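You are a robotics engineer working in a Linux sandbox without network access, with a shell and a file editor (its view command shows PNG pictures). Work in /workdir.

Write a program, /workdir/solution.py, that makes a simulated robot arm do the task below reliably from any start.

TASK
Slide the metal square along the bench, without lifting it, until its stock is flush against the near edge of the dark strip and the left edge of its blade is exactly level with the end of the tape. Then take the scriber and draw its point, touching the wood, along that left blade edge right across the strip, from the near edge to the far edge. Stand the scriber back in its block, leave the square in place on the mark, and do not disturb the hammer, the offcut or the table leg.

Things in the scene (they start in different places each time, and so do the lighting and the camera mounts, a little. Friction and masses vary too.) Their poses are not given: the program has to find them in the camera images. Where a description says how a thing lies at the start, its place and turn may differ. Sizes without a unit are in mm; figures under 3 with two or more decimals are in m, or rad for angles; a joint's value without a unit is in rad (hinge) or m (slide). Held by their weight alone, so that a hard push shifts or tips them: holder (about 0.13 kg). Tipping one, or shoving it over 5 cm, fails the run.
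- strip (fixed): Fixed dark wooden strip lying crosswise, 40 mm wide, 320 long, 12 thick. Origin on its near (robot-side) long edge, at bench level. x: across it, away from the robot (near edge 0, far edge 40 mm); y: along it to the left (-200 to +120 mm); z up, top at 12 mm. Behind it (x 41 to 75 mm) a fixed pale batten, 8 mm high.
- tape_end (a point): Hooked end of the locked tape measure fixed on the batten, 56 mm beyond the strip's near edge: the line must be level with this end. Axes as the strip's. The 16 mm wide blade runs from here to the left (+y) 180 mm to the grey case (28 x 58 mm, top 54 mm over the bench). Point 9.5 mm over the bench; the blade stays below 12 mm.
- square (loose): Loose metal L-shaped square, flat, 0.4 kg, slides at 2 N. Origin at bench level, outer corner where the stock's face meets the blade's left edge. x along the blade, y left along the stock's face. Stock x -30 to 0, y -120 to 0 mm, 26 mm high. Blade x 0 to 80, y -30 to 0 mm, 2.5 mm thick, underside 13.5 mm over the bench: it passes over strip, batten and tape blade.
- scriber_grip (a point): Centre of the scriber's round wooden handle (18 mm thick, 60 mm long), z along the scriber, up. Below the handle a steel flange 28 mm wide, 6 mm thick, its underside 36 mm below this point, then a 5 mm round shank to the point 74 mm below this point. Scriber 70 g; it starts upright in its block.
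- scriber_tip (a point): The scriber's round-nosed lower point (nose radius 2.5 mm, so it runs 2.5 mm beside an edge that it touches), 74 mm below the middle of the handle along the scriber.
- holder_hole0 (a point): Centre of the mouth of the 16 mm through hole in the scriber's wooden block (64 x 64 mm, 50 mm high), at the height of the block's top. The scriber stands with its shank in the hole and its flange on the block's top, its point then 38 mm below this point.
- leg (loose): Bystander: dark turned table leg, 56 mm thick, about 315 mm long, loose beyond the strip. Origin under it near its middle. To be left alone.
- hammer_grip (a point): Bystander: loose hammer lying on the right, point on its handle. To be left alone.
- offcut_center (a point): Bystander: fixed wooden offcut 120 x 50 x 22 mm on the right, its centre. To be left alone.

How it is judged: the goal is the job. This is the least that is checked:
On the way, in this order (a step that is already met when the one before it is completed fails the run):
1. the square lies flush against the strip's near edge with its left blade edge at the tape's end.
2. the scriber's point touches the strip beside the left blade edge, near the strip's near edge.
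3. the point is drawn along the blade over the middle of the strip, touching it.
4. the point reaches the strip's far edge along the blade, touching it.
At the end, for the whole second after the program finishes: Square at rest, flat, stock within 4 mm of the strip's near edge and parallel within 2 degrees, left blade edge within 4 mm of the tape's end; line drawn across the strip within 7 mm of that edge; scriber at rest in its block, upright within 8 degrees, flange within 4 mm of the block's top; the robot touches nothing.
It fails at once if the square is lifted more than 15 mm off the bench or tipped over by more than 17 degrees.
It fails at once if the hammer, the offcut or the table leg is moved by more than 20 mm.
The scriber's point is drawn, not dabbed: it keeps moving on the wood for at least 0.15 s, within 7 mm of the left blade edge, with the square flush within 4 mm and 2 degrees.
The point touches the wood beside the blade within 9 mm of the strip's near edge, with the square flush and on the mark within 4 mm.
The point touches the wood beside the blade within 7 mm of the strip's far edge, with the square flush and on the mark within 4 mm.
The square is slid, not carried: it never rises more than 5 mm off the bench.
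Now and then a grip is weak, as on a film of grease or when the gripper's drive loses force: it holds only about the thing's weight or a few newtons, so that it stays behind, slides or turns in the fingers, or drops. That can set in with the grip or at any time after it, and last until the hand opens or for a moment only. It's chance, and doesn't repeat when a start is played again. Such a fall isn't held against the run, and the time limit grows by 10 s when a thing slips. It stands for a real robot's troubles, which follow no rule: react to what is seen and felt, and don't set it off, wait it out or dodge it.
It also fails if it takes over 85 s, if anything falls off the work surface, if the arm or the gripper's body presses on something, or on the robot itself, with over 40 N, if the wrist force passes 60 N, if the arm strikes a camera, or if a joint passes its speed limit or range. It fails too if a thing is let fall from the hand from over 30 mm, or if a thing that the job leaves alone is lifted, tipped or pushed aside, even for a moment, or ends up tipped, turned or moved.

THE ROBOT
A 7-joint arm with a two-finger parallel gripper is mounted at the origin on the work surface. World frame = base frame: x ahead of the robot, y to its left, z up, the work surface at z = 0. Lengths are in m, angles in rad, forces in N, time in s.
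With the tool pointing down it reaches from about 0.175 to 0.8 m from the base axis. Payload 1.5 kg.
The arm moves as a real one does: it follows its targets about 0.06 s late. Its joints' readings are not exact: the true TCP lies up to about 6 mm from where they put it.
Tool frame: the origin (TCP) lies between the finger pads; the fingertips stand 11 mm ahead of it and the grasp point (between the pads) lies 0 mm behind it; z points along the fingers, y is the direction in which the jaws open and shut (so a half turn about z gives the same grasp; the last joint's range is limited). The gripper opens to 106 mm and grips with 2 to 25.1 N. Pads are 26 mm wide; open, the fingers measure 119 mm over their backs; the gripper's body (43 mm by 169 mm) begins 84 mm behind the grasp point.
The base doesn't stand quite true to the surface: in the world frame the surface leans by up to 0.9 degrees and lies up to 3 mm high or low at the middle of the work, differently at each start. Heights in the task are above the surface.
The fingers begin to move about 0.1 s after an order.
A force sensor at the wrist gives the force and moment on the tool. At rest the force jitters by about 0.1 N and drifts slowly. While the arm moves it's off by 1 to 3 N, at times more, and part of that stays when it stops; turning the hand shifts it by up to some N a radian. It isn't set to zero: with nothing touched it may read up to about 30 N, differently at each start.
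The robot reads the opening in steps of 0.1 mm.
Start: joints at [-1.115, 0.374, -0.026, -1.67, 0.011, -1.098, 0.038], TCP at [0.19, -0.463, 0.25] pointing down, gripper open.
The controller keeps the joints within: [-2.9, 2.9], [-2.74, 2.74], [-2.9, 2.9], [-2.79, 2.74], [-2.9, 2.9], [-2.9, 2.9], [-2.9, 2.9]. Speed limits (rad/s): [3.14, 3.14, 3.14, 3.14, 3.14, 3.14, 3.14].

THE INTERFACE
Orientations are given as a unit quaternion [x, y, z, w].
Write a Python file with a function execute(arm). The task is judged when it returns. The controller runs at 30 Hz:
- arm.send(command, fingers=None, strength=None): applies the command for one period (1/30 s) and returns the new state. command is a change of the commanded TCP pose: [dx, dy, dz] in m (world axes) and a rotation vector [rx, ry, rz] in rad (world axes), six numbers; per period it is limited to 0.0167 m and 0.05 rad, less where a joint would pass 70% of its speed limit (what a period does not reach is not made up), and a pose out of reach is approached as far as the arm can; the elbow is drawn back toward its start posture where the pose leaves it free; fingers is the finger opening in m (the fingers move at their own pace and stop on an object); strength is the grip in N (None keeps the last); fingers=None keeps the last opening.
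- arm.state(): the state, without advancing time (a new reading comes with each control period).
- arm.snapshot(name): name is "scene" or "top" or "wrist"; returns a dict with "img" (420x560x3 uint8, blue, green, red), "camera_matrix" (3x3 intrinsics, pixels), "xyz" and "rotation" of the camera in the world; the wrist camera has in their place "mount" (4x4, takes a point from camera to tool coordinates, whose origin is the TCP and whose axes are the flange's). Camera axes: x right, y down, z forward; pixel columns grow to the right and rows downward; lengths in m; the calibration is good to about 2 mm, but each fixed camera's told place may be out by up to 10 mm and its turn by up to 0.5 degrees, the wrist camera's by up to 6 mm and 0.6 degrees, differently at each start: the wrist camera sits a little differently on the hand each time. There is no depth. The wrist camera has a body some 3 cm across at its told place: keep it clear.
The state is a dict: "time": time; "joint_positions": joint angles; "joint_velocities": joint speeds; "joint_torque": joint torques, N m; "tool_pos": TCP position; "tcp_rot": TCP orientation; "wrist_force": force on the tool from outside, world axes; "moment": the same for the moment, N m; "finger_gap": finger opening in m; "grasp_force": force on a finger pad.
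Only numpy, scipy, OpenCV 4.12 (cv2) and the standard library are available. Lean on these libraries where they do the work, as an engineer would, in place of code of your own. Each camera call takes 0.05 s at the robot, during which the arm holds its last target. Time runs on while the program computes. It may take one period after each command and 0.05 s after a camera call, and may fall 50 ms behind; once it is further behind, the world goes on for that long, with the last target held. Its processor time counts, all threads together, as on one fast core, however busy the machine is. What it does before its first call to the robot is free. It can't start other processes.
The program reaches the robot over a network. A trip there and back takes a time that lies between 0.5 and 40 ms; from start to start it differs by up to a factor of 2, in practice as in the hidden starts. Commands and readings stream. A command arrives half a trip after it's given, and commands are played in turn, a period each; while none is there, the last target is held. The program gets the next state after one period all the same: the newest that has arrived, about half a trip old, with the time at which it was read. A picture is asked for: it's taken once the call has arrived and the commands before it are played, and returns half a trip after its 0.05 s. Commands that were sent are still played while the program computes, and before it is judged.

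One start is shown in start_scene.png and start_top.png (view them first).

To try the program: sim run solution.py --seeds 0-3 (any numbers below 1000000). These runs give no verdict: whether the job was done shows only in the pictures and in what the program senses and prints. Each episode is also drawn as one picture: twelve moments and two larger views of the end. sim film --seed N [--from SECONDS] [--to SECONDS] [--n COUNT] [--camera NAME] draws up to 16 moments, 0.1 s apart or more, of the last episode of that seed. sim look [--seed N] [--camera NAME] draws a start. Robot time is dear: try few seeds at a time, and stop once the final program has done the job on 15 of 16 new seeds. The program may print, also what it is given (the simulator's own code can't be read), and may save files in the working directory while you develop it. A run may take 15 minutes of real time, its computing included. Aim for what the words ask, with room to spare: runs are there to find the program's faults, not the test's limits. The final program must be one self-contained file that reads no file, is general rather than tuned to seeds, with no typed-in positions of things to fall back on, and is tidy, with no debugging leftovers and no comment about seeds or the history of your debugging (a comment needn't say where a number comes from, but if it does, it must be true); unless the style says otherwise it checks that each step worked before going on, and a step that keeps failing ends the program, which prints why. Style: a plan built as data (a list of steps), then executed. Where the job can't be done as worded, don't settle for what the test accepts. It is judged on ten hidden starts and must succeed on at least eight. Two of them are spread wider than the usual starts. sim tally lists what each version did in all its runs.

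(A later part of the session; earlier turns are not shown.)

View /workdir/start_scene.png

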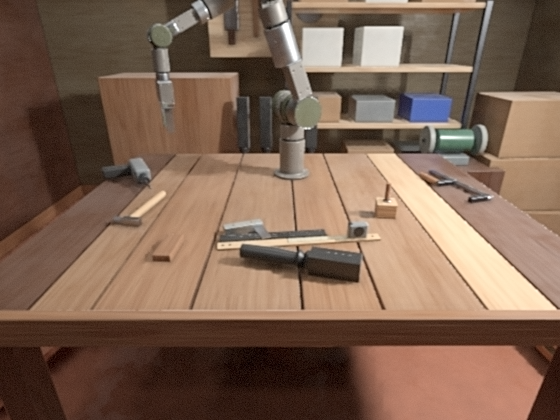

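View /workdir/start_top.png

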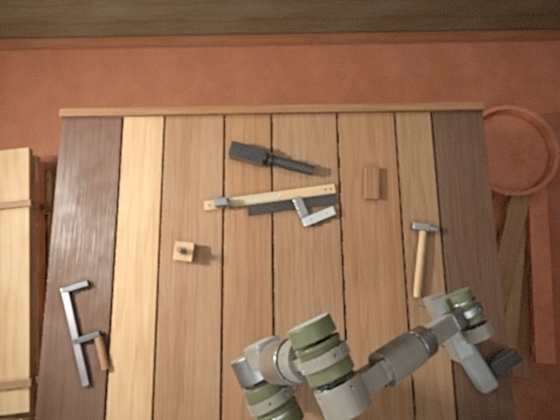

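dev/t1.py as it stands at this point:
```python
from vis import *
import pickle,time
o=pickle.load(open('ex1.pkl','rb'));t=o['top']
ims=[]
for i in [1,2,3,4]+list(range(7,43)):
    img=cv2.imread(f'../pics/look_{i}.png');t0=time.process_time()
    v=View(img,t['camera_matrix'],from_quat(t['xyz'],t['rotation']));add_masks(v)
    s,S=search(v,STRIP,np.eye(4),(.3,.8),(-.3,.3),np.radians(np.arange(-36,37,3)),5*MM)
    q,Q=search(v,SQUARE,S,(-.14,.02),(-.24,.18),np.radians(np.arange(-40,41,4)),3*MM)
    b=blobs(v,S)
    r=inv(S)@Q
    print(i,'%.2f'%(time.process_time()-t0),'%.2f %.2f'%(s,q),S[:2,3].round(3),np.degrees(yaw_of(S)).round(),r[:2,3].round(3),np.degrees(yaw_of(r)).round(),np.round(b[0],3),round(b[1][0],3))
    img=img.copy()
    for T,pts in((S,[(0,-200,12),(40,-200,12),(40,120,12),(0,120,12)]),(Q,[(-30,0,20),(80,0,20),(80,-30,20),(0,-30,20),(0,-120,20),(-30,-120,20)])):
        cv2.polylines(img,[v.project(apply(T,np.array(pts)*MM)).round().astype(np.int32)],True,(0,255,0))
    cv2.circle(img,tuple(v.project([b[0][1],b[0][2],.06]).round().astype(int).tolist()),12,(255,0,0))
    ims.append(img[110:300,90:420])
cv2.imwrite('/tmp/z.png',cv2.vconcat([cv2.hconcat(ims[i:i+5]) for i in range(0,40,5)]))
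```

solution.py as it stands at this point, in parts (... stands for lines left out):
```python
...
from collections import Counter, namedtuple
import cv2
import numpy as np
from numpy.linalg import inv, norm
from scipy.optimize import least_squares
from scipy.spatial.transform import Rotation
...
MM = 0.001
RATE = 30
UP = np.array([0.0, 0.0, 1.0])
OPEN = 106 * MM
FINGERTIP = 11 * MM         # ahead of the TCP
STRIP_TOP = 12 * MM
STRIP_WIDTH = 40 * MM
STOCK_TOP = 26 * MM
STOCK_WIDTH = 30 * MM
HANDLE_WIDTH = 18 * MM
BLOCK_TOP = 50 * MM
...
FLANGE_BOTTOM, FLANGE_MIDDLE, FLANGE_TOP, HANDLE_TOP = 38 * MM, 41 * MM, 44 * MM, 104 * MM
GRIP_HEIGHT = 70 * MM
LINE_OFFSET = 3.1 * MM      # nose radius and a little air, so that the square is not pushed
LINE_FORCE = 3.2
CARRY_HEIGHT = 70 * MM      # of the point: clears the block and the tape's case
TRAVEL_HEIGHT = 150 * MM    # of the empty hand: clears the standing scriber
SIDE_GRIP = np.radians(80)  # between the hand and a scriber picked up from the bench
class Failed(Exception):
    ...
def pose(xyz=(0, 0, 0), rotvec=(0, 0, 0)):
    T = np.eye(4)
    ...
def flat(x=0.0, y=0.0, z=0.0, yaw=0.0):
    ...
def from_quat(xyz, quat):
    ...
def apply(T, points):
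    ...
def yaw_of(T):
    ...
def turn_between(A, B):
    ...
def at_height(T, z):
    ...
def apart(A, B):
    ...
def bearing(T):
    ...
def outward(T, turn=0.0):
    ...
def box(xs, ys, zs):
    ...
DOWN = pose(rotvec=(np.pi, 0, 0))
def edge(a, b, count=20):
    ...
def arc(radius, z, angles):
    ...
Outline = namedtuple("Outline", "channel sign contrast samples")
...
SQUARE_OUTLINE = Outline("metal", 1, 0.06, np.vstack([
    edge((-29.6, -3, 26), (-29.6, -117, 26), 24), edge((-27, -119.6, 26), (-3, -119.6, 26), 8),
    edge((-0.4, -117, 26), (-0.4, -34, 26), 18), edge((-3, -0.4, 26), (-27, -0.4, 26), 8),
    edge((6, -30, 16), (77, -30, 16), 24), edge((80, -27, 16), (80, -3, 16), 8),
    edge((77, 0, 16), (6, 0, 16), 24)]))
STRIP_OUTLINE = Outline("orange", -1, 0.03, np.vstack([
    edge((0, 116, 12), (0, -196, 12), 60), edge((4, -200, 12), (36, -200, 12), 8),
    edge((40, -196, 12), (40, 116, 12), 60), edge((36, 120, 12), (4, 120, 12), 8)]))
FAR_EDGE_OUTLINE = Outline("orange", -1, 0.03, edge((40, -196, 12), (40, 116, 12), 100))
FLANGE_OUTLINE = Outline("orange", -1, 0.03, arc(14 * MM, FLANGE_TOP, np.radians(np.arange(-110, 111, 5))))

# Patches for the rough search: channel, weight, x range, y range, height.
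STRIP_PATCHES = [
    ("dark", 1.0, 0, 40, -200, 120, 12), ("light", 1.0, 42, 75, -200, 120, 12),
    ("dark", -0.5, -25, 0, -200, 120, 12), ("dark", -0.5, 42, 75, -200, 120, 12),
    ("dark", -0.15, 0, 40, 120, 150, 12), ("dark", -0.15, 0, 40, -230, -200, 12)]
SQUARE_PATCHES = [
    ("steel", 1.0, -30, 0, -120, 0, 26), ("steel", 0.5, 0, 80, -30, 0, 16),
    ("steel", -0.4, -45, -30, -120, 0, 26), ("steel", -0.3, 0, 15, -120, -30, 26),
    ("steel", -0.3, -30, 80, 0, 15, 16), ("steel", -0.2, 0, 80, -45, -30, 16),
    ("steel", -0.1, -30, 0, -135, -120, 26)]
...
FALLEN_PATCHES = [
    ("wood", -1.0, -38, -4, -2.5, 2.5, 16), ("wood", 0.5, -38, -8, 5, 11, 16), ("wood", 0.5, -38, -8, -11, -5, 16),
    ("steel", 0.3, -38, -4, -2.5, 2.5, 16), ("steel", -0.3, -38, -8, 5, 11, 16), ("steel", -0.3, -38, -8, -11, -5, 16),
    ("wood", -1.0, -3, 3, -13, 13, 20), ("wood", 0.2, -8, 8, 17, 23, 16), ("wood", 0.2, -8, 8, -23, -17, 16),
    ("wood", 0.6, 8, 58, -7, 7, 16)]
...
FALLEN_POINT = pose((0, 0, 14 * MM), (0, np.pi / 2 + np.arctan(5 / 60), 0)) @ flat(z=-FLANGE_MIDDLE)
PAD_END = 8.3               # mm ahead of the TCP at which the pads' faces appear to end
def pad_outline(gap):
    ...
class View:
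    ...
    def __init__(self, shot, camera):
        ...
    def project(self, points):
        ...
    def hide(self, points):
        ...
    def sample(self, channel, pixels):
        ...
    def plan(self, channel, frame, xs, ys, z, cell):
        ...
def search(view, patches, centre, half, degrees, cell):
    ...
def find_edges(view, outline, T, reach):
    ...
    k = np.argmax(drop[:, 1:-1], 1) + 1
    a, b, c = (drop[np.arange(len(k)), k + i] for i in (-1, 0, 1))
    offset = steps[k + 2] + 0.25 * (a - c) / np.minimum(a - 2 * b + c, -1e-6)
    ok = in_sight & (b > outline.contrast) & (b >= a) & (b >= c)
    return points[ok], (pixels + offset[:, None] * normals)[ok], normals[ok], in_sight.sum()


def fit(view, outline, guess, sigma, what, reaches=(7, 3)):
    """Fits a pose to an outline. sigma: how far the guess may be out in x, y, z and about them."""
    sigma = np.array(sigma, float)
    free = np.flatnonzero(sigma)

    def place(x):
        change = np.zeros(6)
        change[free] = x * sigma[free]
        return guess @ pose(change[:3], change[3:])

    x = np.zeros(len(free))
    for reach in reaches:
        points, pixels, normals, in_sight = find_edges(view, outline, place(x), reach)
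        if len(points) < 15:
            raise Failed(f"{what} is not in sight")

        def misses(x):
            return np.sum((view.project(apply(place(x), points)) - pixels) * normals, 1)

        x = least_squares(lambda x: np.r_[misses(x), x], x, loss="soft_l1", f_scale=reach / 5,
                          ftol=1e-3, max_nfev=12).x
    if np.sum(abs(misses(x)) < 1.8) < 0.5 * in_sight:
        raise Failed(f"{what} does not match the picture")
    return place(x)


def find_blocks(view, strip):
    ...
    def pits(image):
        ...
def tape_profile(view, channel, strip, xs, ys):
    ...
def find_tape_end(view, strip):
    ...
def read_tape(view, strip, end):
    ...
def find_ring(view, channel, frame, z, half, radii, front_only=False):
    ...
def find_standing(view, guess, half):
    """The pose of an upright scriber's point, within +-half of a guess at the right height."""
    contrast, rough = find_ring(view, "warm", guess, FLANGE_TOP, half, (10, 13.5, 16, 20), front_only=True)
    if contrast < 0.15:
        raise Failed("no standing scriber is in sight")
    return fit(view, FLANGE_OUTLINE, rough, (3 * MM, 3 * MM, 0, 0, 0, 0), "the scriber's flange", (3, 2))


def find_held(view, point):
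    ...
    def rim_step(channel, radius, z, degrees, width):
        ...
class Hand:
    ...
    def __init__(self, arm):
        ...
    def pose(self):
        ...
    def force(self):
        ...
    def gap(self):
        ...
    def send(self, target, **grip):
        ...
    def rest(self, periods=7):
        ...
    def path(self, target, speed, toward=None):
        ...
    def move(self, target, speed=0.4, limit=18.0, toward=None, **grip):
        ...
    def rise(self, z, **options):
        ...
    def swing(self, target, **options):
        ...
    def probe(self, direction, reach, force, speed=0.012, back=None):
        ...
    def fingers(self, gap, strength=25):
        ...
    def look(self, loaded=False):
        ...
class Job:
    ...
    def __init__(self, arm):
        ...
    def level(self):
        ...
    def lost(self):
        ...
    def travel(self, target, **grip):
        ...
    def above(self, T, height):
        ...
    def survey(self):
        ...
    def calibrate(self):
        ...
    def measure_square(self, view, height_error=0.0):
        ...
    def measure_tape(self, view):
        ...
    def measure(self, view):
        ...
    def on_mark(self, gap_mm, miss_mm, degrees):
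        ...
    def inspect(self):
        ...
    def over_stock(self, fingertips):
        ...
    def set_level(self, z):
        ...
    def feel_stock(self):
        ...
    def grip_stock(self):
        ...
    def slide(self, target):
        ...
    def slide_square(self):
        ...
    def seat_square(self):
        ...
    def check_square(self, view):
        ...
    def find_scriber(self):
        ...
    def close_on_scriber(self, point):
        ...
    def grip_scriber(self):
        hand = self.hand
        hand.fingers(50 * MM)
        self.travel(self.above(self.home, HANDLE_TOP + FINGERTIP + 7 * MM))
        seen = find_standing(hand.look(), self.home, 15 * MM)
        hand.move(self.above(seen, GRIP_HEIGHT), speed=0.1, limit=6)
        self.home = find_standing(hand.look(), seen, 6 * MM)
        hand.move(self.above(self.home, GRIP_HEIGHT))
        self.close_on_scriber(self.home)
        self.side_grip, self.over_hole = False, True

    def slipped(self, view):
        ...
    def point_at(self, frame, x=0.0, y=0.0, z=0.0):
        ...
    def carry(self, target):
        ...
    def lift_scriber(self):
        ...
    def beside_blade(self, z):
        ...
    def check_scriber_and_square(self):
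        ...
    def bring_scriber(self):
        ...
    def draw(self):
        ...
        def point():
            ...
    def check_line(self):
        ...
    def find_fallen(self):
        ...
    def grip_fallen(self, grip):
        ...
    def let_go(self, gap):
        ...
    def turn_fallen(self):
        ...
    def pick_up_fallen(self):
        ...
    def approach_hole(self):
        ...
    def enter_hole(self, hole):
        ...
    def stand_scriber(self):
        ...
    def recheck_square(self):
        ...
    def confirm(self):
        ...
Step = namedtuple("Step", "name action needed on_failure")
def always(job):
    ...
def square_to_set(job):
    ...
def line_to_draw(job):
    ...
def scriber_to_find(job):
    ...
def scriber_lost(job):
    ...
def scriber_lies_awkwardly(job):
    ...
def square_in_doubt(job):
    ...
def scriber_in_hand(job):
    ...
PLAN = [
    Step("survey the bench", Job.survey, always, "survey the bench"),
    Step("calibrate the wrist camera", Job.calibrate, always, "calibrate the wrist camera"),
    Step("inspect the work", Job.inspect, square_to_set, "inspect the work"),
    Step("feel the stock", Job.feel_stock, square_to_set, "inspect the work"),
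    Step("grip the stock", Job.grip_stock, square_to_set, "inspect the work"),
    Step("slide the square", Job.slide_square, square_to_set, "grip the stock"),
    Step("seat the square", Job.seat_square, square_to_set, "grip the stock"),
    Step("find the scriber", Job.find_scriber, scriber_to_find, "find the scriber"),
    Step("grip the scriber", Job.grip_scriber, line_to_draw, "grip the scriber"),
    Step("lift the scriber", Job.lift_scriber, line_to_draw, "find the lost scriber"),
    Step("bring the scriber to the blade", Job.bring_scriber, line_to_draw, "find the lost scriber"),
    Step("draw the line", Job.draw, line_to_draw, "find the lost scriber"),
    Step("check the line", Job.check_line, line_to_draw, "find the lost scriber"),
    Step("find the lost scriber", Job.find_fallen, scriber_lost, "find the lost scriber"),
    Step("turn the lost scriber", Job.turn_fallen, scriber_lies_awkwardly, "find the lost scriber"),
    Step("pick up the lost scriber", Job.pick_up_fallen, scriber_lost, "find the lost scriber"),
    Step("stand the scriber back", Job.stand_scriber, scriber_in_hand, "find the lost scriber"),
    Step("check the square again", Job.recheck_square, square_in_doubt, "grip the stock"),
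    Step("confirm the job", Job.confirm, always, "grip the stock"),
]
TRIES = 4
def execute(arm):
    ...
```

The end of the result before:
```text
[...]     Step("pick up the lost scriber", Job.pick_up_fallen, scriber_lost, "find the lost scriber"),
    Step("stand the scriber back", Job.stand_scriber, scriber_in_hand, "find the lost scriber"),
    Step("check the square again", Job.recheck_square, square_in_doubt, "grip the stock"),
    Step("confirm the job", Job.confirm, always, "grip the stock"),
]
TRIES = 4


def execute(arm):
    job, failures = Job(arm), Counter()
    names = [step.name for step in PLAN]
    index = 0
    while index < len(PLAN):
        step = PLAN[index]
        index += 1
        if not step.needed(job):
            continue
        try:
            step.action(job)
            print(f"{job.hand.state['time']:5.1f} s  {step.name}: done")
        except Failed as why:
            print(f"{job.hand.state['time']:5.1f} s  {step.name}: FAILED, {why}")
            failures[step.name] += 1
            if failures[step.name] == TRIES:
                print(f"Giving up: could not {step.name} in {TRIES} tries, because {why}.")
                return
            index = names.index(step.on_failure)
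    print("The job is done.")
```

```bash
cd /workdir; sim run solution.py --seeds 100-105 > dev/f1.txt; grep -v -e ': done' dev/f1.txt
```

```text
seed 100: ran (27.63 s)
  peaks (forces smoothed over 0.04 s; joint_speed as a share of its limit): {'wrist_N': 9.52, 'joint_speed': 0.57}
  printed:
             square: gap 2.4 mm, 0.2 mm off the mark, turned 0.0 deg
             square: gap -0.7 mm, 0.2 mm off the mark, turned 0.1 deg
     20.0 s  grip the scriber: FAILED, the scriber's flange does not match the picture
     22.1 s  grip the scriber: FAILED, the scriber's flange does not match the picture
     24.2 s  grip the scriber: FAILED, the scriber's flange does not match the picture
     26.3 s  grip the scriber: FAILED, the scriber's flange does not match the picture
    Giving up: could not grip the scriber in 4 tries, because the scriber's flange does not match the picture.
seed 101: ran (41.88 s)
  peaks (forces smoothed over 0.04 s; joint_speed as a share of its limit): {'wrist_N': 9.2, 'joint_speed': 0.55}
  printed:
             square: gap 1.5 mm, -0.9 mm off the mark, turned -0.2 deg
             square: gap 2.3 mm, 1.1 mm off the mark, turned 0.1 deg
             square: gap 1.4 mm, 0.1 mm off the mark, turned -0.0 deg
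             square: gap -0.2 mm, 0.2 mm off the mark, turned 0.0 deg
             square: gap 0.6 mm, 0.2 mm off the mark, turned -0.0 deg
             line: from 1 to 40 mm, pressed with 3.8 N
             square: gap 0.8 mm, 0.5 mm off the mark, turned -0.0 deg
    The job is done.
seed 102: ran (40.45 s)
  peaks (forces smoothed over 0.04 s; joint_speed as a share of its limit): {'wrist_N': 8.47, 'joint_speed': 0.6}
  printed:
             square: gap 1.9 mm, 0.1 mm off the mark, turned 0.0 deg
             square: gap -0.3 mm, -0.2 mm off the mark, turned -0.0 deg
             square: gap 0.4 mm, 0.0 mm off the mark, turned 0.0 deg
             line: from 1 to 40 mm, pressed with 3.6 N
             square: gap 0.6 mm, 0.1 mm off the mark, turned 0.0 deg
    The job is done.
seed 103: ran (57.5 s)
  peaks (forces smoothed over 0.04 s; joint_speed as a share of its limit): {'wrist_N': 8.03, 'joint_speed': 0.55}
  printed:
             square: gap 1.4 mm, 0.2 mm off the mark, turned -0.0 deg
             square: gap 0.1 mm, 0.1 mm off the mark, turned -0.1 deg
     20.1 s  lift the scriber: FAILED, the grip has gone weak
     22.9 s  confirm the job: FAILED, the line is still to be drawn
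     25.5 s  lift the scriber: FAILED, the grip has gone weak
     28.6 s  confirm the job: FAILED, the line is still to be drawn
     31.1 s  lift the scriber: FAILED, the grip has gone weak
     34.2 s  confirm the job: FAILED, the line is still to be drawn
             square: gap 1.3 mm, 0.0 mm off the mark, turned 0.0 deg
             line: from 1 to 41 mm, pressed with 6.0 N
             square: gap 1.3 mm, 0.0 mm off the mark, turned 0.1 deg
    The job is done.
seed 104: ran (26.96 s)
  peaks (forces smoothed over 0.04 s; joint_speed as a share of its limit): {'wrist_N': 8.8, 'joint_speed': 0.55}
  printed:
             square: gap 2.4 mm, 0.1 mm off the mark, turned -0.0 deg
             square: gap -0.5 mm, 0.0 mm off the mark, turned 0.1 deg
     19.3 s  grip the scriber: FAILED, no standing scriber is in sight
     21.4 s  grip the scriber: FAILED, no standing scriber is in sight
     23.5 s  grip the scriber: FAILED, no standing scriber is in sight
     25.6 s  grip the scriber: FAILED, no standing scriber is in sight
    Giving up: could not grip the scriber in 4 tries, because no standing scriber is in sight.
seed 105: ran (39.66 s)
  peaks (forces smoothed over 0.04 s; joint_speed as a share of its limit): {'wrist_N': 8.82, 'joint_speed': 0.53}
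  printed:
             square: gap 2.1 mm, 0.4 mm off the mark, turned 0.0 deg
             square: gap -0.8 mm, 0.6 mm off the mark, turned 0.1 deg
             square: gap 0.7 mm, 0.6 mm off the mark, turned 0.1 deg
             line: from 1 to 40 mm, pressed with 3.5 N
             square: gap 0.4 mm, 0.8 mm off the mark, turned 0.2 deg
    The job is done.
seed 100 drawn, picture: /workdir/pics/film_41_100.png
seed 101 drawn, picture: /workdir/pics/film_41_101.png
seed 102 drawn, picture: /workdir/pics/film_41_102.png
seed 103 drawn, picture: /workdir/pics/film_41_103.png
seed 104 drawn, picture: /workdir/pics/film_41_104.png
seed 105 drawn, picture: /workdir/pics/film_41_105.png
6 run
```

```bash
cd /workdir; (cat solution.py dev/rec.py; echo "_STOP=24") > dev/run.py; for s in 100 103 104; do sim run dev/run.py --seeds $s | grep -e FAILED -e '  log ' -e ran; done; cd dev; python3 - <<'E'
import pickle,cv2,numpy as np
rows=[]
for k in (27,28,29):
    o=pickle.load(open('logs/%03d.pkl'%k,'rb'));S=[(w,s) for n,w,s in o['shots'] if s['time']>14.5][:4]
    rows.append(cv2.hconcat([cv2.resize(w['img'][180:360,210:370],None,fx=3,fy=3,interpolation=cv2.INTER_CUBIC) for w,s in S]))
cv2.imwrite('/tmp/z.png',cv2.vconcat(rows))
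E
```

View /tmp/z.png

```text
seed 100: ran (25.35 s)
     20.0 s  grip the scriber: FAILED, the scriber's flange does not match the picture
     22.1 s  grip the scriber: FAILED, the scriber's flange does not match the picture
    log 27
seed 103: ran (25.32 s)
    log 28
seed 104: ran (25.35 s)
     19.3 s  grip the scriber: FAILED, no standing scriber is in sight
     21.4 s  grip the scriber: FAILED, no standing scriber is in sight
     23.5 s  grip the scriber: FAILED, no standing scriber is in sight
    log 29
```

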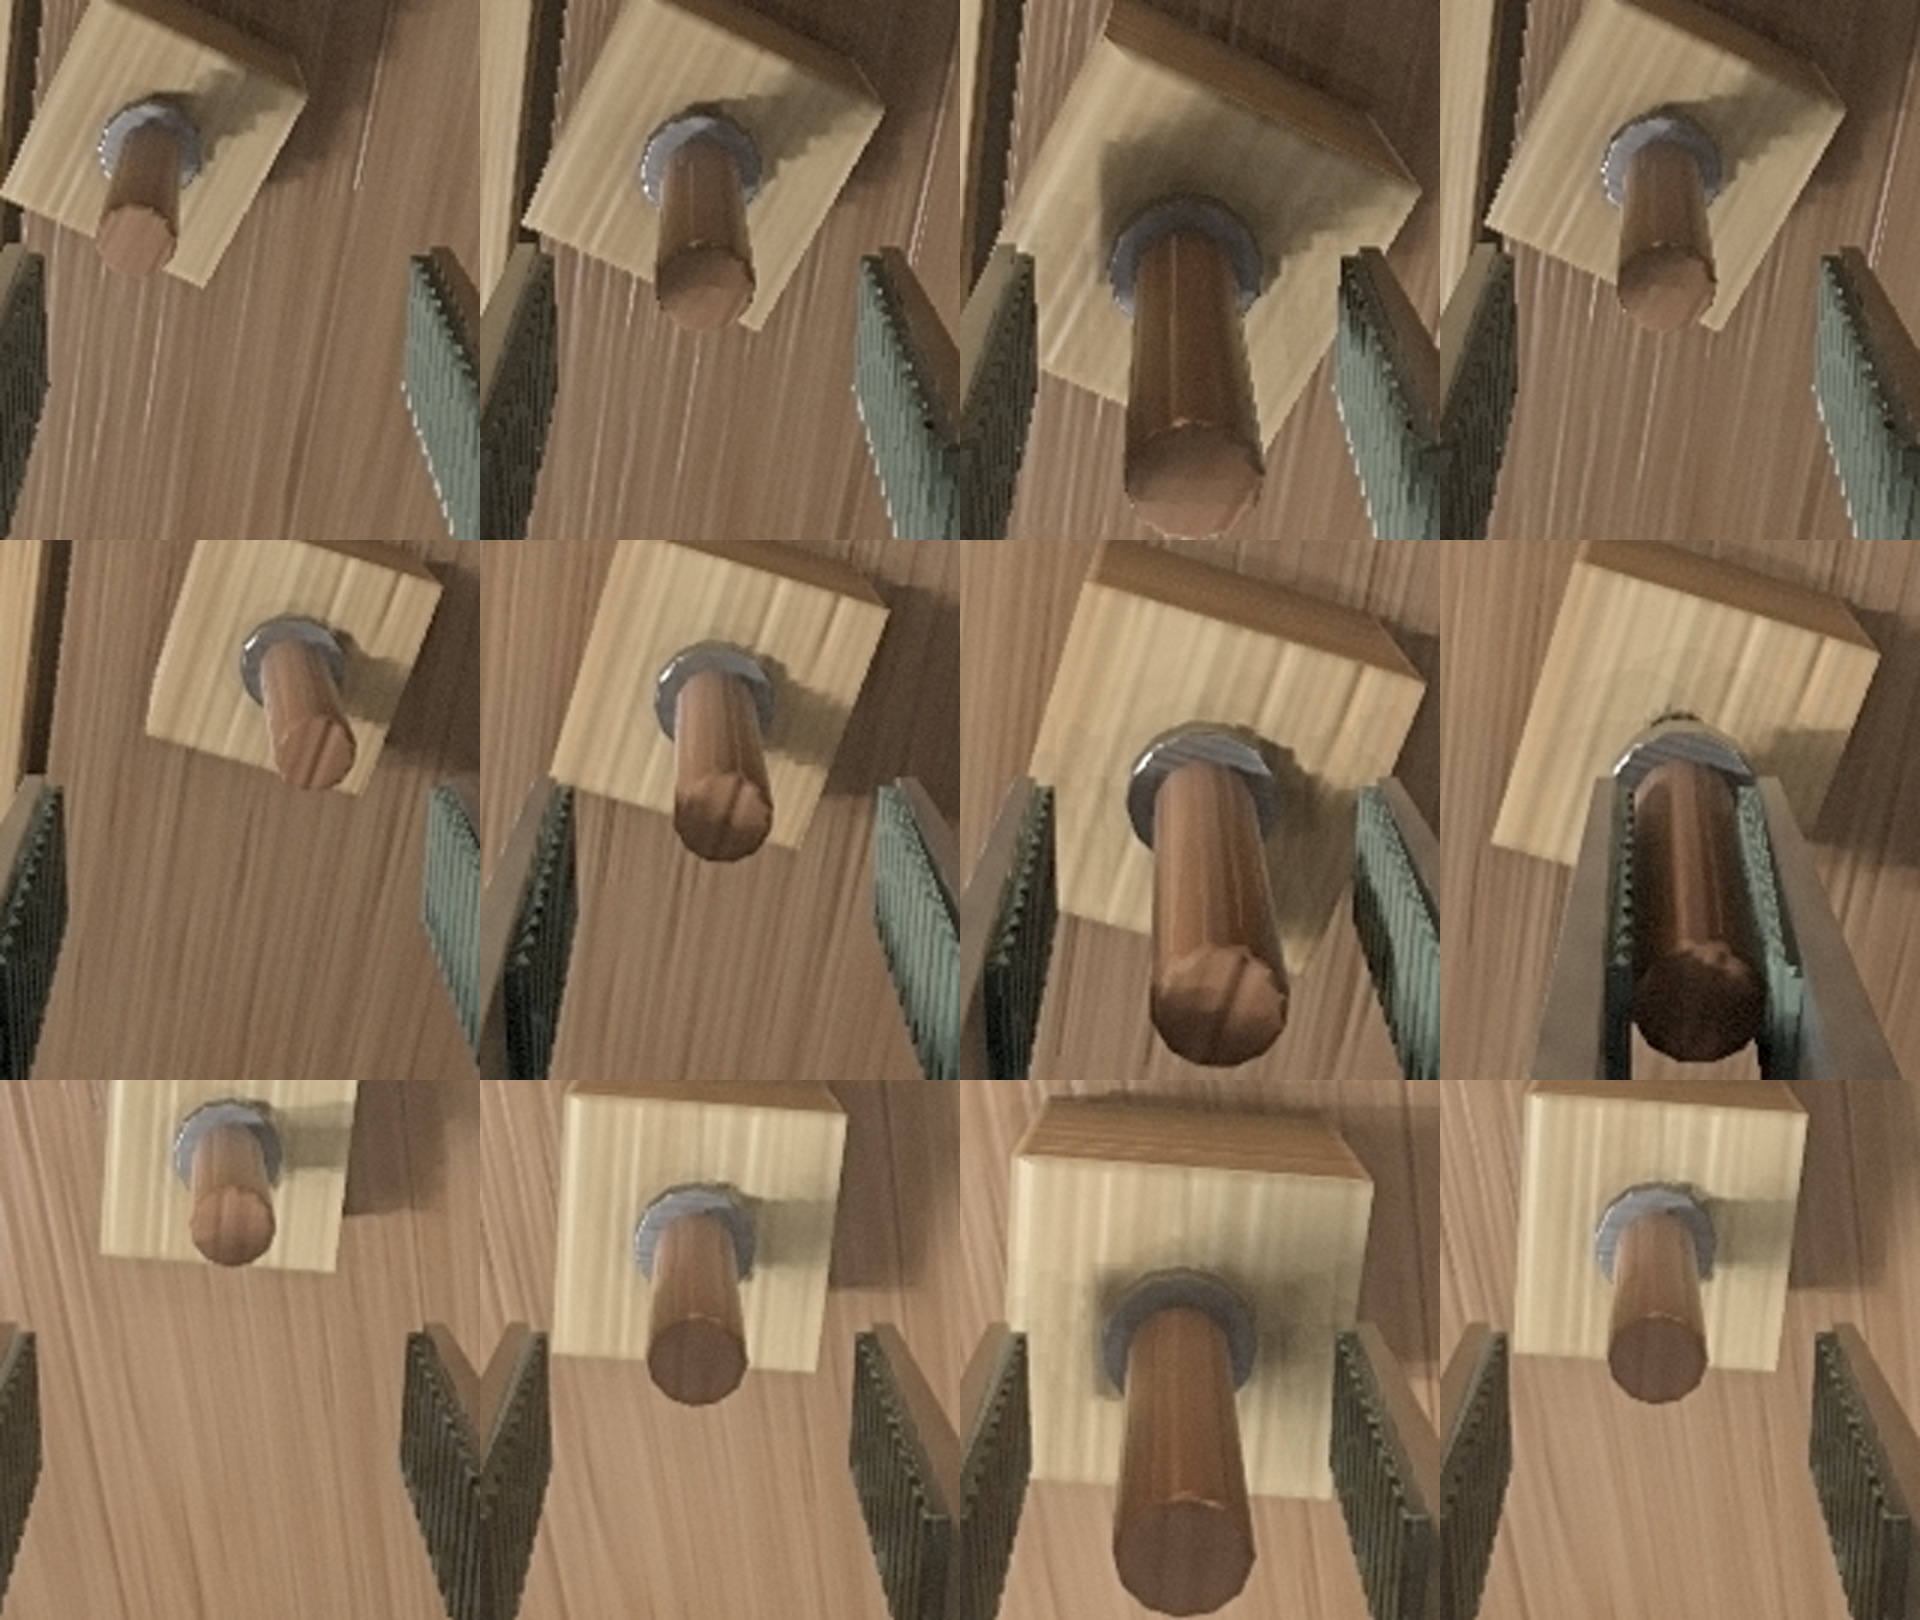

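```bash
cd /workdir/dev; cat > t8.py <<'E'
import sys;sys.path.insert(0,'/workdir')
from solution import *
import solution,pickle,glob
np.set_printoptions(precision=2,suppress=True,linewidth=200)
def ratio(v,T,c):
    O=FLANGE_OUTLINE._replace(contrast=c)
    try:T=fit(v,O,T,(.003,.003,0,0,0,0),'f',(3,2))
    except Failed:return 0,T
    p,px,n,N=find_edges(v,O,T,2);return np.sum(abs(np.sum((v.project(apply(T,p))-px)*n,1))<1.8)/N,T
for f in sorted(glob.glob('logs/*')):
    o=pickle.load(open(f,'rb'));S=o['shots'];n,w,st=S[1]
    M=inv(fit(View(w,w['mount']),pad_outline(.106),np.eye(4),(.004,)*3+(.002,)*3,'p',(20,8,3)))@w['mount']
    L=[(View(w,from_quat(s['tool_pos'],s['tcp_rot'])@M),from_quat(s['tool_pos'],s['tcp_rot']),s) for n,w,s in S[2:] if n=='wrist']
    i=[k for k,(v,T,s) in enumerate(L) if abs(s['finger_gap']-.06)<.002]
    if not i:continue
    i=i[0];T=L[i+2][1];G=.066 if f<'logs/002' else .070;home=flat(*T[:2,3],T[2,3]-G,yaw_of(T));out=[];P=[]
    for v,T,s in L[i:i+3]:
        c,R=find_ring(v,'warm',home,FLANGE_TOP,.02,(10,13.5,16,20),True);r,_=ratio(v,R,.03);r2,F=ratio(v,R,.015);out+=[c,r,r2];P.append((inv(home)@F)[:2,3]*1e3)
    neg=[];held=[]
    for v,T,s in L[i+3:]:
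        if s['finger_gap']<.02 and s['finger_gap']>.015 and T[2,2]<-.99 and s['grasp_force']>20:
            d=(inv(home)@T)[:3,3]
            if -.06<d[0]<-.028 and abs(d[1])<.04:neg.append(find_ring(v,'warm',home,FLANGE_TOP,.015,(10,13.5,16,20),True)[0])
            a,b,_=find_held(v,T@DOWN@flat(z=-G));held.append('%d/%d'%(round(a*1e3),round(np.degrees(b))))
    print(f[5:8],np.array(out),P[1]-P[2],np.array(neg),' '.join(held[:6]))
E
python3 t8.py
```

```text
000 [0.26 1.   1.   0.29 1.   1.   0.28 0.64 1.  ] [ 0.19 -0.08] [] 0/2 0/1
001 [0.25 1.   1.   0.28 1.   1.   0.32 1.   1.  ] [-0.21  0.02] [] 0/1 0/1
002 [0.34 1.   1.   0.36 1.   1.   0.36 1.   1.  ] [0.24 0.01] [0.09] 1/0 1/0 2/-1 1/0 3/-6 1/1
003 [0.25 1.   1.   0.26 1.   1.   0.2  1.   1.  ] [-0.07 -0.12] [0.06] 2/1 2/1 3/0 2/1 2/1 2/1
004 [0.31 1.   1.   0.33 1.   1.   0.37 1.   1.  ] [ 0.06 -0.24] [] 
005 [0.23 1.   1.   0.26 1.   1.   0.27 1.   1.  ] [ 0.43 -0.17] [0.09] 1/1 1/1 -8/-14 2/1 4/-6 1/1
006 [0.32 1.   1.   0.33 1.   1.   0.35 0.71 1.  ] [-0.27 -0.17] [] 1/2 1/2
007 [0.3  1.   1.   0.32 1.   1.   0.32 0.91 1.  ] [ 0.13 -0.06] [] 1/1 1/1
008 [0.22 1.   1.   0.24 1.   1.   0.25 1.   1.  ] [ 0.27 -0.07] [] 0/1 0/1
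009 [0.33 1.   1.   0.34 1.   1.   0.32 0.76 1.  ] [ 0.01 -0.02] [] 1/1 1/2
010 [0.33 1.   1.   0.34 1.   1.   0.33 0.71 1.  ] [-0.01 -0.19] [0.08 0.08 0.08 0.08] 1/0 1/1 -7/-10 2/1 1/1 2/-1
011 [0.34 1.   1.   0.36 1.   1.   0.36 1.   1.  ] [0.18 0.03] [] 1/0 0/1 1/-1
012 [0.24 1.   1.   0.26 1.   1.   0.19 0.93 1.  ] [-0.1  0. ] [] 2/1 2/1 2/-1
013 [0.28 1.   1.   0.31 1.   1.   0.33 1.   1.  ] [ 0.34 -0.24] [0.12] 1/2 1/-2 1/-2 1/0
014 [0.27 1.   1.   0.29 1.   1.   0.3  1.   1.  ] [ 0.03 -0.02] [0.07] -1/1 0/-1 0/-2 -1/1
015 [0.37 1.   1.   0.41 1.   1.   0.41 1.   1.  ] [0.29 0.1 ] [0.08] 1/2 3/-1 2/0 1/1
016 [0.24 0.98 1.   0.26 1.   1.   0.29 1.   1.  ] [ 0.35 -0.2 ] [0.05] 1/1 0/1 1/-1 1/0 1/1
017 [0.28 1.   1.   0.31 1.   1.   0.32 1.   1.  ] [ 0.33 -0.28] [0.12] 0/1 0/1 1/-2 1/-2 1/1
018 [0.27 1.   1.   0.29 1.   1.   0.3  0.98 0.98] [0.05 0.04] [0.08] 0/0 -1/1 0/-1 0/-1 -1/1
019 [0.22 0.98 1.   0.24 1.   1.   0.27 1.   1.  ] [0.11 0.06] [0.04] 0/1 1/-1 0/2 1/-1 1/-1 0/1
020 [0.25 1.   1.   0.26 1.   1.   0.27 1.   1.  ] [-0.47 -0.11] [0.08 0.1 ] 1/1 5/1 0/1 1/-1 0/1 1/-1
021 [0.25 1.   1.   0.27 1.   1.   0.29 1.   1.  ] [ 0.05 -0.3 ] [] 1/1 2/-1 0/1 1/-1
022 [0.25 1.   1.   0.27 1.   1.   0.29 1.   1.  ] [-0.06 -0.25] [] 1/1 3/-2 2/-2
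023 [0.36 1.   1.   0.37 1.   1.   0.4  1.   1.  ] [ 0.27 -0.13] [] -1/1 1/-2 0/-2
024 [0.36 1.   1.   0.37 1.   1.   0.4  1.   1.  ] [ 0.21 -0.05] [] -1/1 0/-2 0/-2
025 [0.29 1.   1.   0.31 1.   1.   0.3  0.8  1.  ] [0.65 0.22] [] 0/0 2/-2 2/-2
027 [0.23 0.84 1.   0.24 0.8  0.98 0.21 0.   1.  ] [0.45 0.13] [] 
028 [0.2  0.91 0.98 0.2  1.   1.   0.2  0.89 1.  ] [ 0.14 -0.01] [] 1/1
029 [0.19 1.   1.   0.21 1.   1.   0.14 0.58 1.  ] [ 0.05 -0.28] []
```

```bash
cd /workdir; python3 - <<'E'
s=open('solution.py').read()
def rep(a,b,n=1):
    global s
    assert s.count(a)==n,(s.count(a),a)
    s=s.replace(a,b)
rep('FLANGE_OUTLINE = Outline("orange", -1, 0.03','FLANGE_OUTLINE = Outline("orange", -1, 0.015')
rep("if contrast < 0.15:","if contrast < 0.11:")
rep('what, reaches=(7, 3)):','what, reaches=(7, 3), share=0.5):')
rep('''sigma: how far the guess may be out in x, y, z and about them."""''','''Fails unless `share` of the outline in sight then matches.

    sigma: how far the guess may be out in x, y, z and about them.
    """''')
rep("< 0.5 * in_sight","< share * in_sight")
rep('''"the scriber's flange", (3, 2))''','''"the scriber's flange", (3, 2), 0.75)''')
rep('''        seen = find_standing(hand.look(), self.home, 15 * MM)
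        hand.move(self.above(seen, GRIP_HEIGHT), speed=0.1, limit=6)
        self.home = find_standing(hand.look(), seen, 6 * MM)
        hand.move(self.above(self.home, GRIP_HEIGHT))
''','''        self.home = find_standing(hand.look(), self.home, 15 * MM)
        hand.move(self.above(self.home, GRIP_HEIGHT), speed=0.07, limit=6)
        hand.rest(5)
''')
rep("TRIES = 4","TRIES = 6")
open('solution.py','w').write(s)
E
cd dev; cat > t9.py <<'E'
import sys;sys.path.insert(0,'/workdir')
from solution import *
import pickle,glob
pos=[0,0];neg=[0,0];rng=np.random.default_rng(0)
def ok(v,g,h):
    try:return find_standing(v,g,h)
    except Failed:return None
for f in sorted(glob.glob('logs/*')):
    o=pickle.load(open(f,'rb'));S=o['shots'];n,w,st=S[1]
    M=inv(fit(View(w,w['mount']),pad_outline(.106),np.eye(4),(.004,)*3+(.002,)*3,'p',(20,8,3)))@w['mount']
    L=[(View(w,from_quat(s['tool_pos'],s['tcp_rot'])@M),from_quat(s['tool_pos'],s['tcp_rot']),s) for n,w,s in S[2:] if n=='wrist']
    i=[k for k,(v,T,s) in enumerate(L) if abs(s['finger_gap']-.06)<.002]
    if not i:continue
    i=i[0];T=L[i+2][1];home=flat(*T[:2,3],T[2,3]-.07,yaw_of(T))
    for dz in(-.012,0,.012):
        r=ok(L[i][0],home@flat(*rng.uniform(-.02,.02,2),dz),.05);pos[r is not None and apart(r,home)<.008]+=1
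    pos[ok(L[i+1][0],home,.015) is not None]+=1
    for v,T,s in L[i+3:]:
        d=(inv(home)@T)[:3,3]
        if .015<s['finger_gap']<.02 and -.06<d[0]<-.028 and abs(d[1])<.04:neg[ok(v,home,.02) is not None]+=1
    for v,T,s in L[:2]:
        for _ in range(3):neg[ok(v,flat(*(T[:2,3]+rng.uniform(-.06,.06,2)),.012,yaw_of(T)),.05) is not None]+=1
print('standing missed/found',pos,' absent rejected/accepted',neg)
E
python3 t9.py; cd ..; n0=$(ls pics/look_* | wc -l); for s in $(seq 200 259); do sim look --seed $s --camera top >/dev/null; done; cd dev; python3 - <<E
import sys;sys.path.insert(0,'/workdir')
from solution import *
import pickle
t=pickle.load(open('ex1.pkl','rb'))['top'];ims=[]
for i in range($n0+1,$n0+61):
    img=cv2.imread(f'../pics/look_{i}.png')
    class A:
        def snapshot(s,n):return dict(t,img=img)
        def state(s):return dict(tool_pos=[0,0,0],tcp_rot=[0,0,0,1])
    j=Job(A());j.survey();v=View(t,from_quat(t['xyz'],t['rotation']));img=img.copy()
    for T,pts in((j.strip,[(0,-200,12),(40,-200,12),(40,120,12),(0,120,12)]),(j.square,[(-30,0,20),(80,0,20),(80,-30,20),(0,-30,20),(0,-120,20),(-30,-120,20)])):
        cv2.polylines(img,[v.project(apply(T,np.array(pts)*MM)).round().astype(np.int32)],True,(0,255,0))
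    cv2.circle(img,tuple(v.project(j.blocks[0]+[0,0,.056]).round().astype(int).tolist()),14,(255,0,0),2);ims.append(img[130:300,100:400])
cv2.imwrite('/tmp/z.png',cv2.vconcat([cv2.hconcat(ims[i:i+6]) for i in range(0,60,6)]))
E
```

View /tmp/z.png

```text
Traceback (most recent call last):
  File "/workdir/dev/t9.py", line 16, in <module>
    r=ok(L[i][0],home@flat(*rng.uniform(-.02,.02,2),dz),.05);pos[r is not None and apart(r,home)<.008]+=1
                                                             ~~~^^^^^^^^^^^^^^^^^^^^^^^^^^^^^^^^^^^^^^
TypeError: list indices must be integers or slices, not numpy.bool
```

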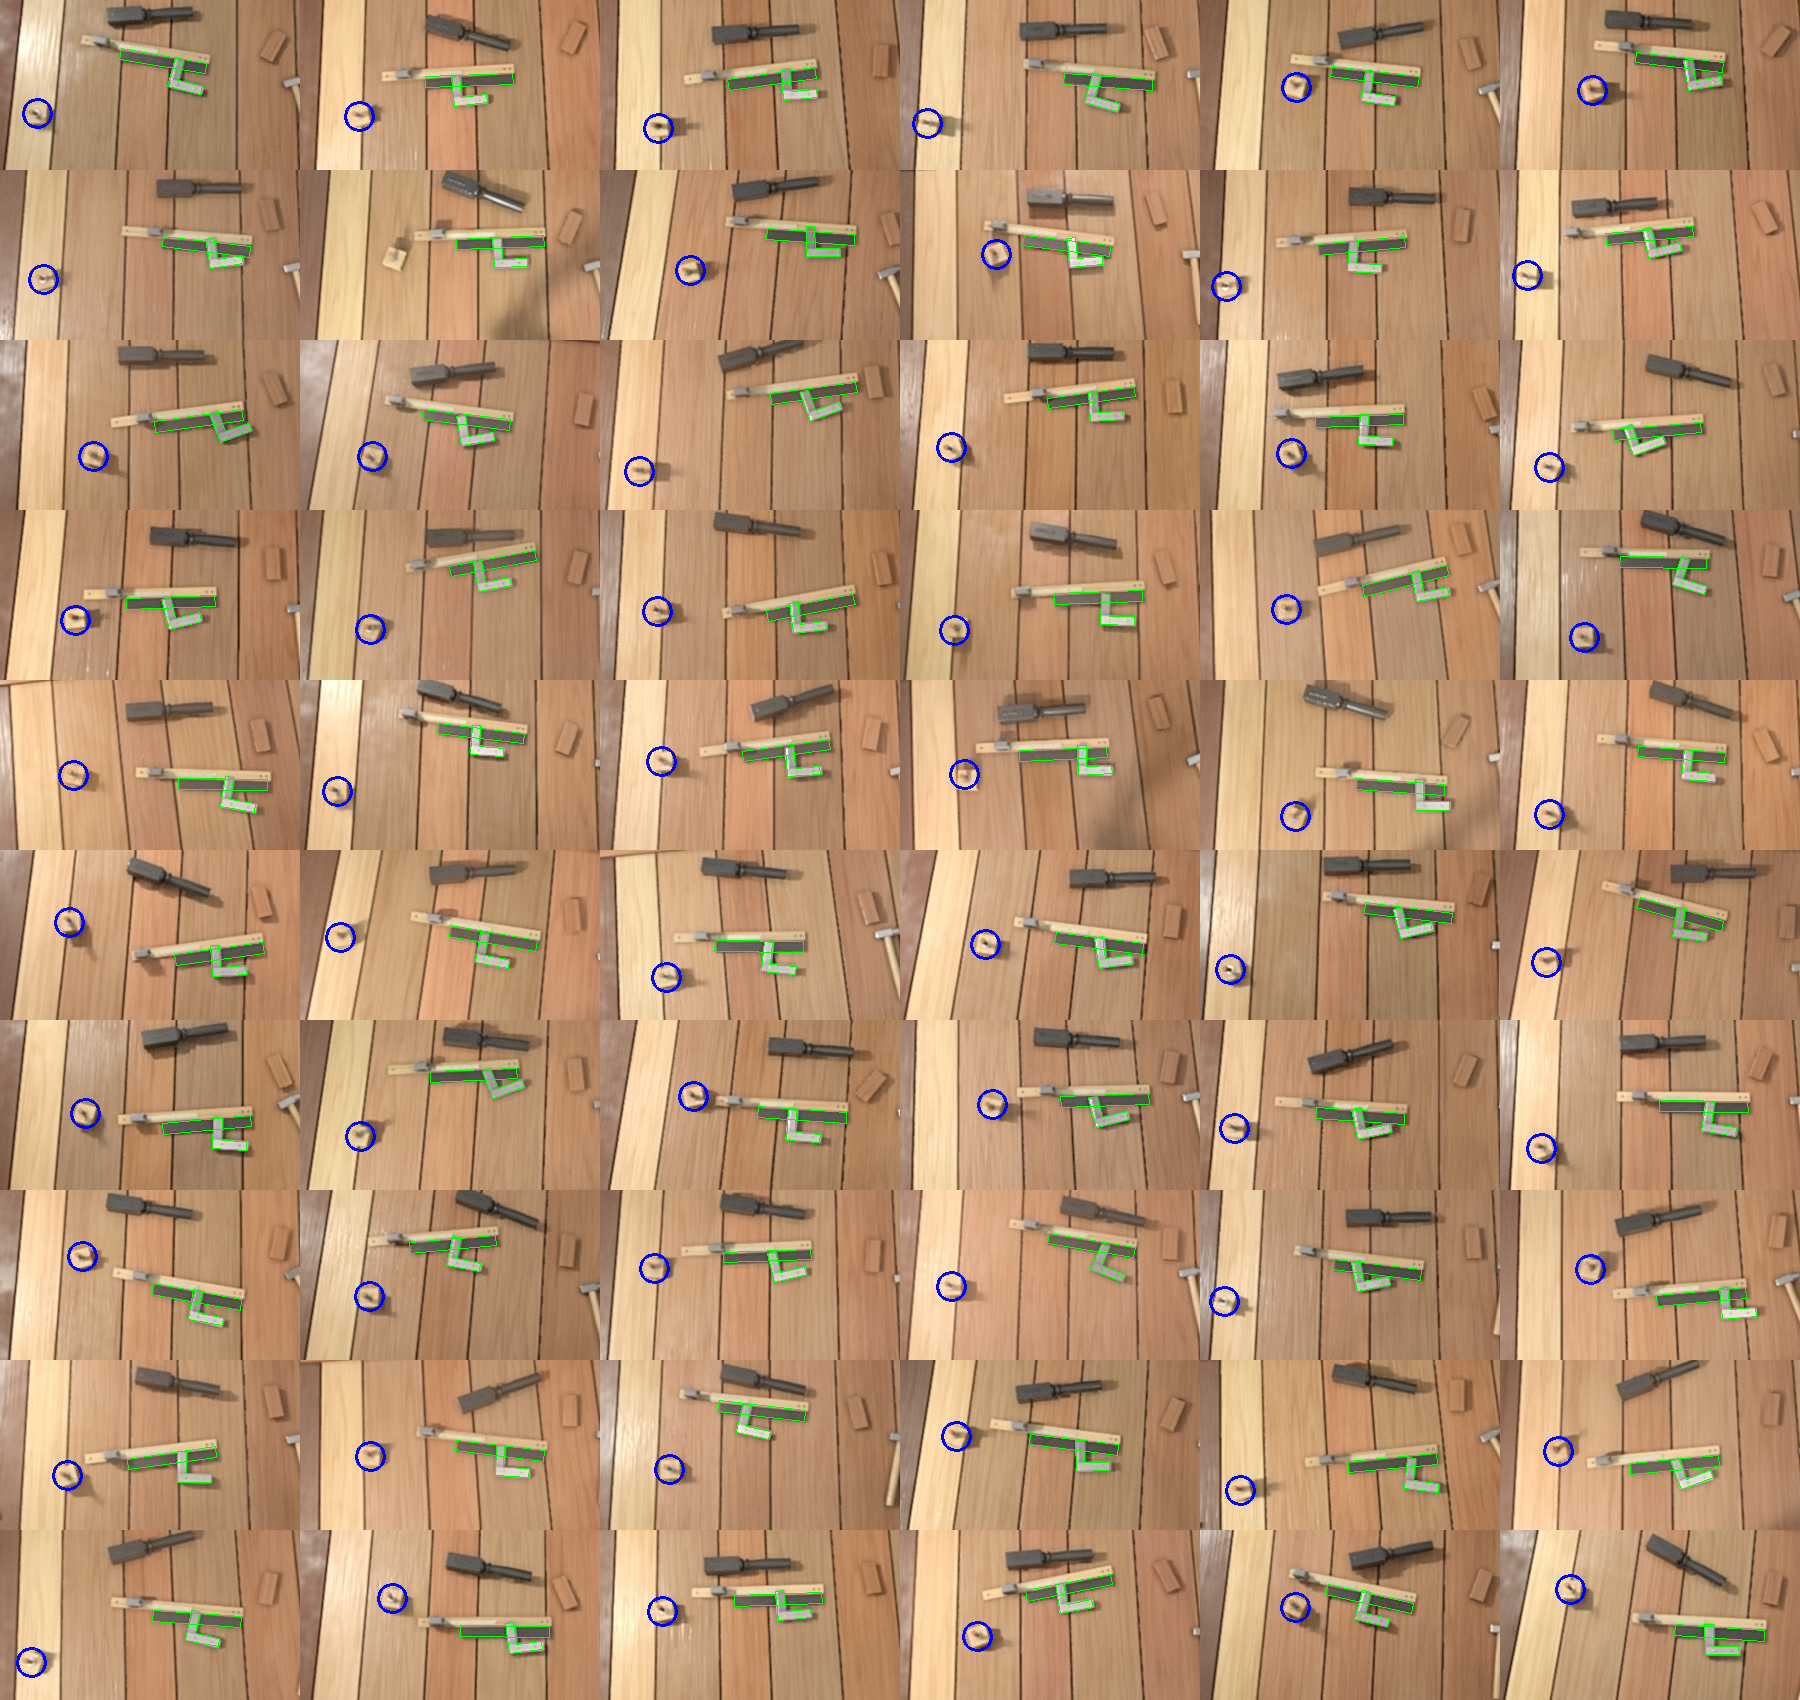

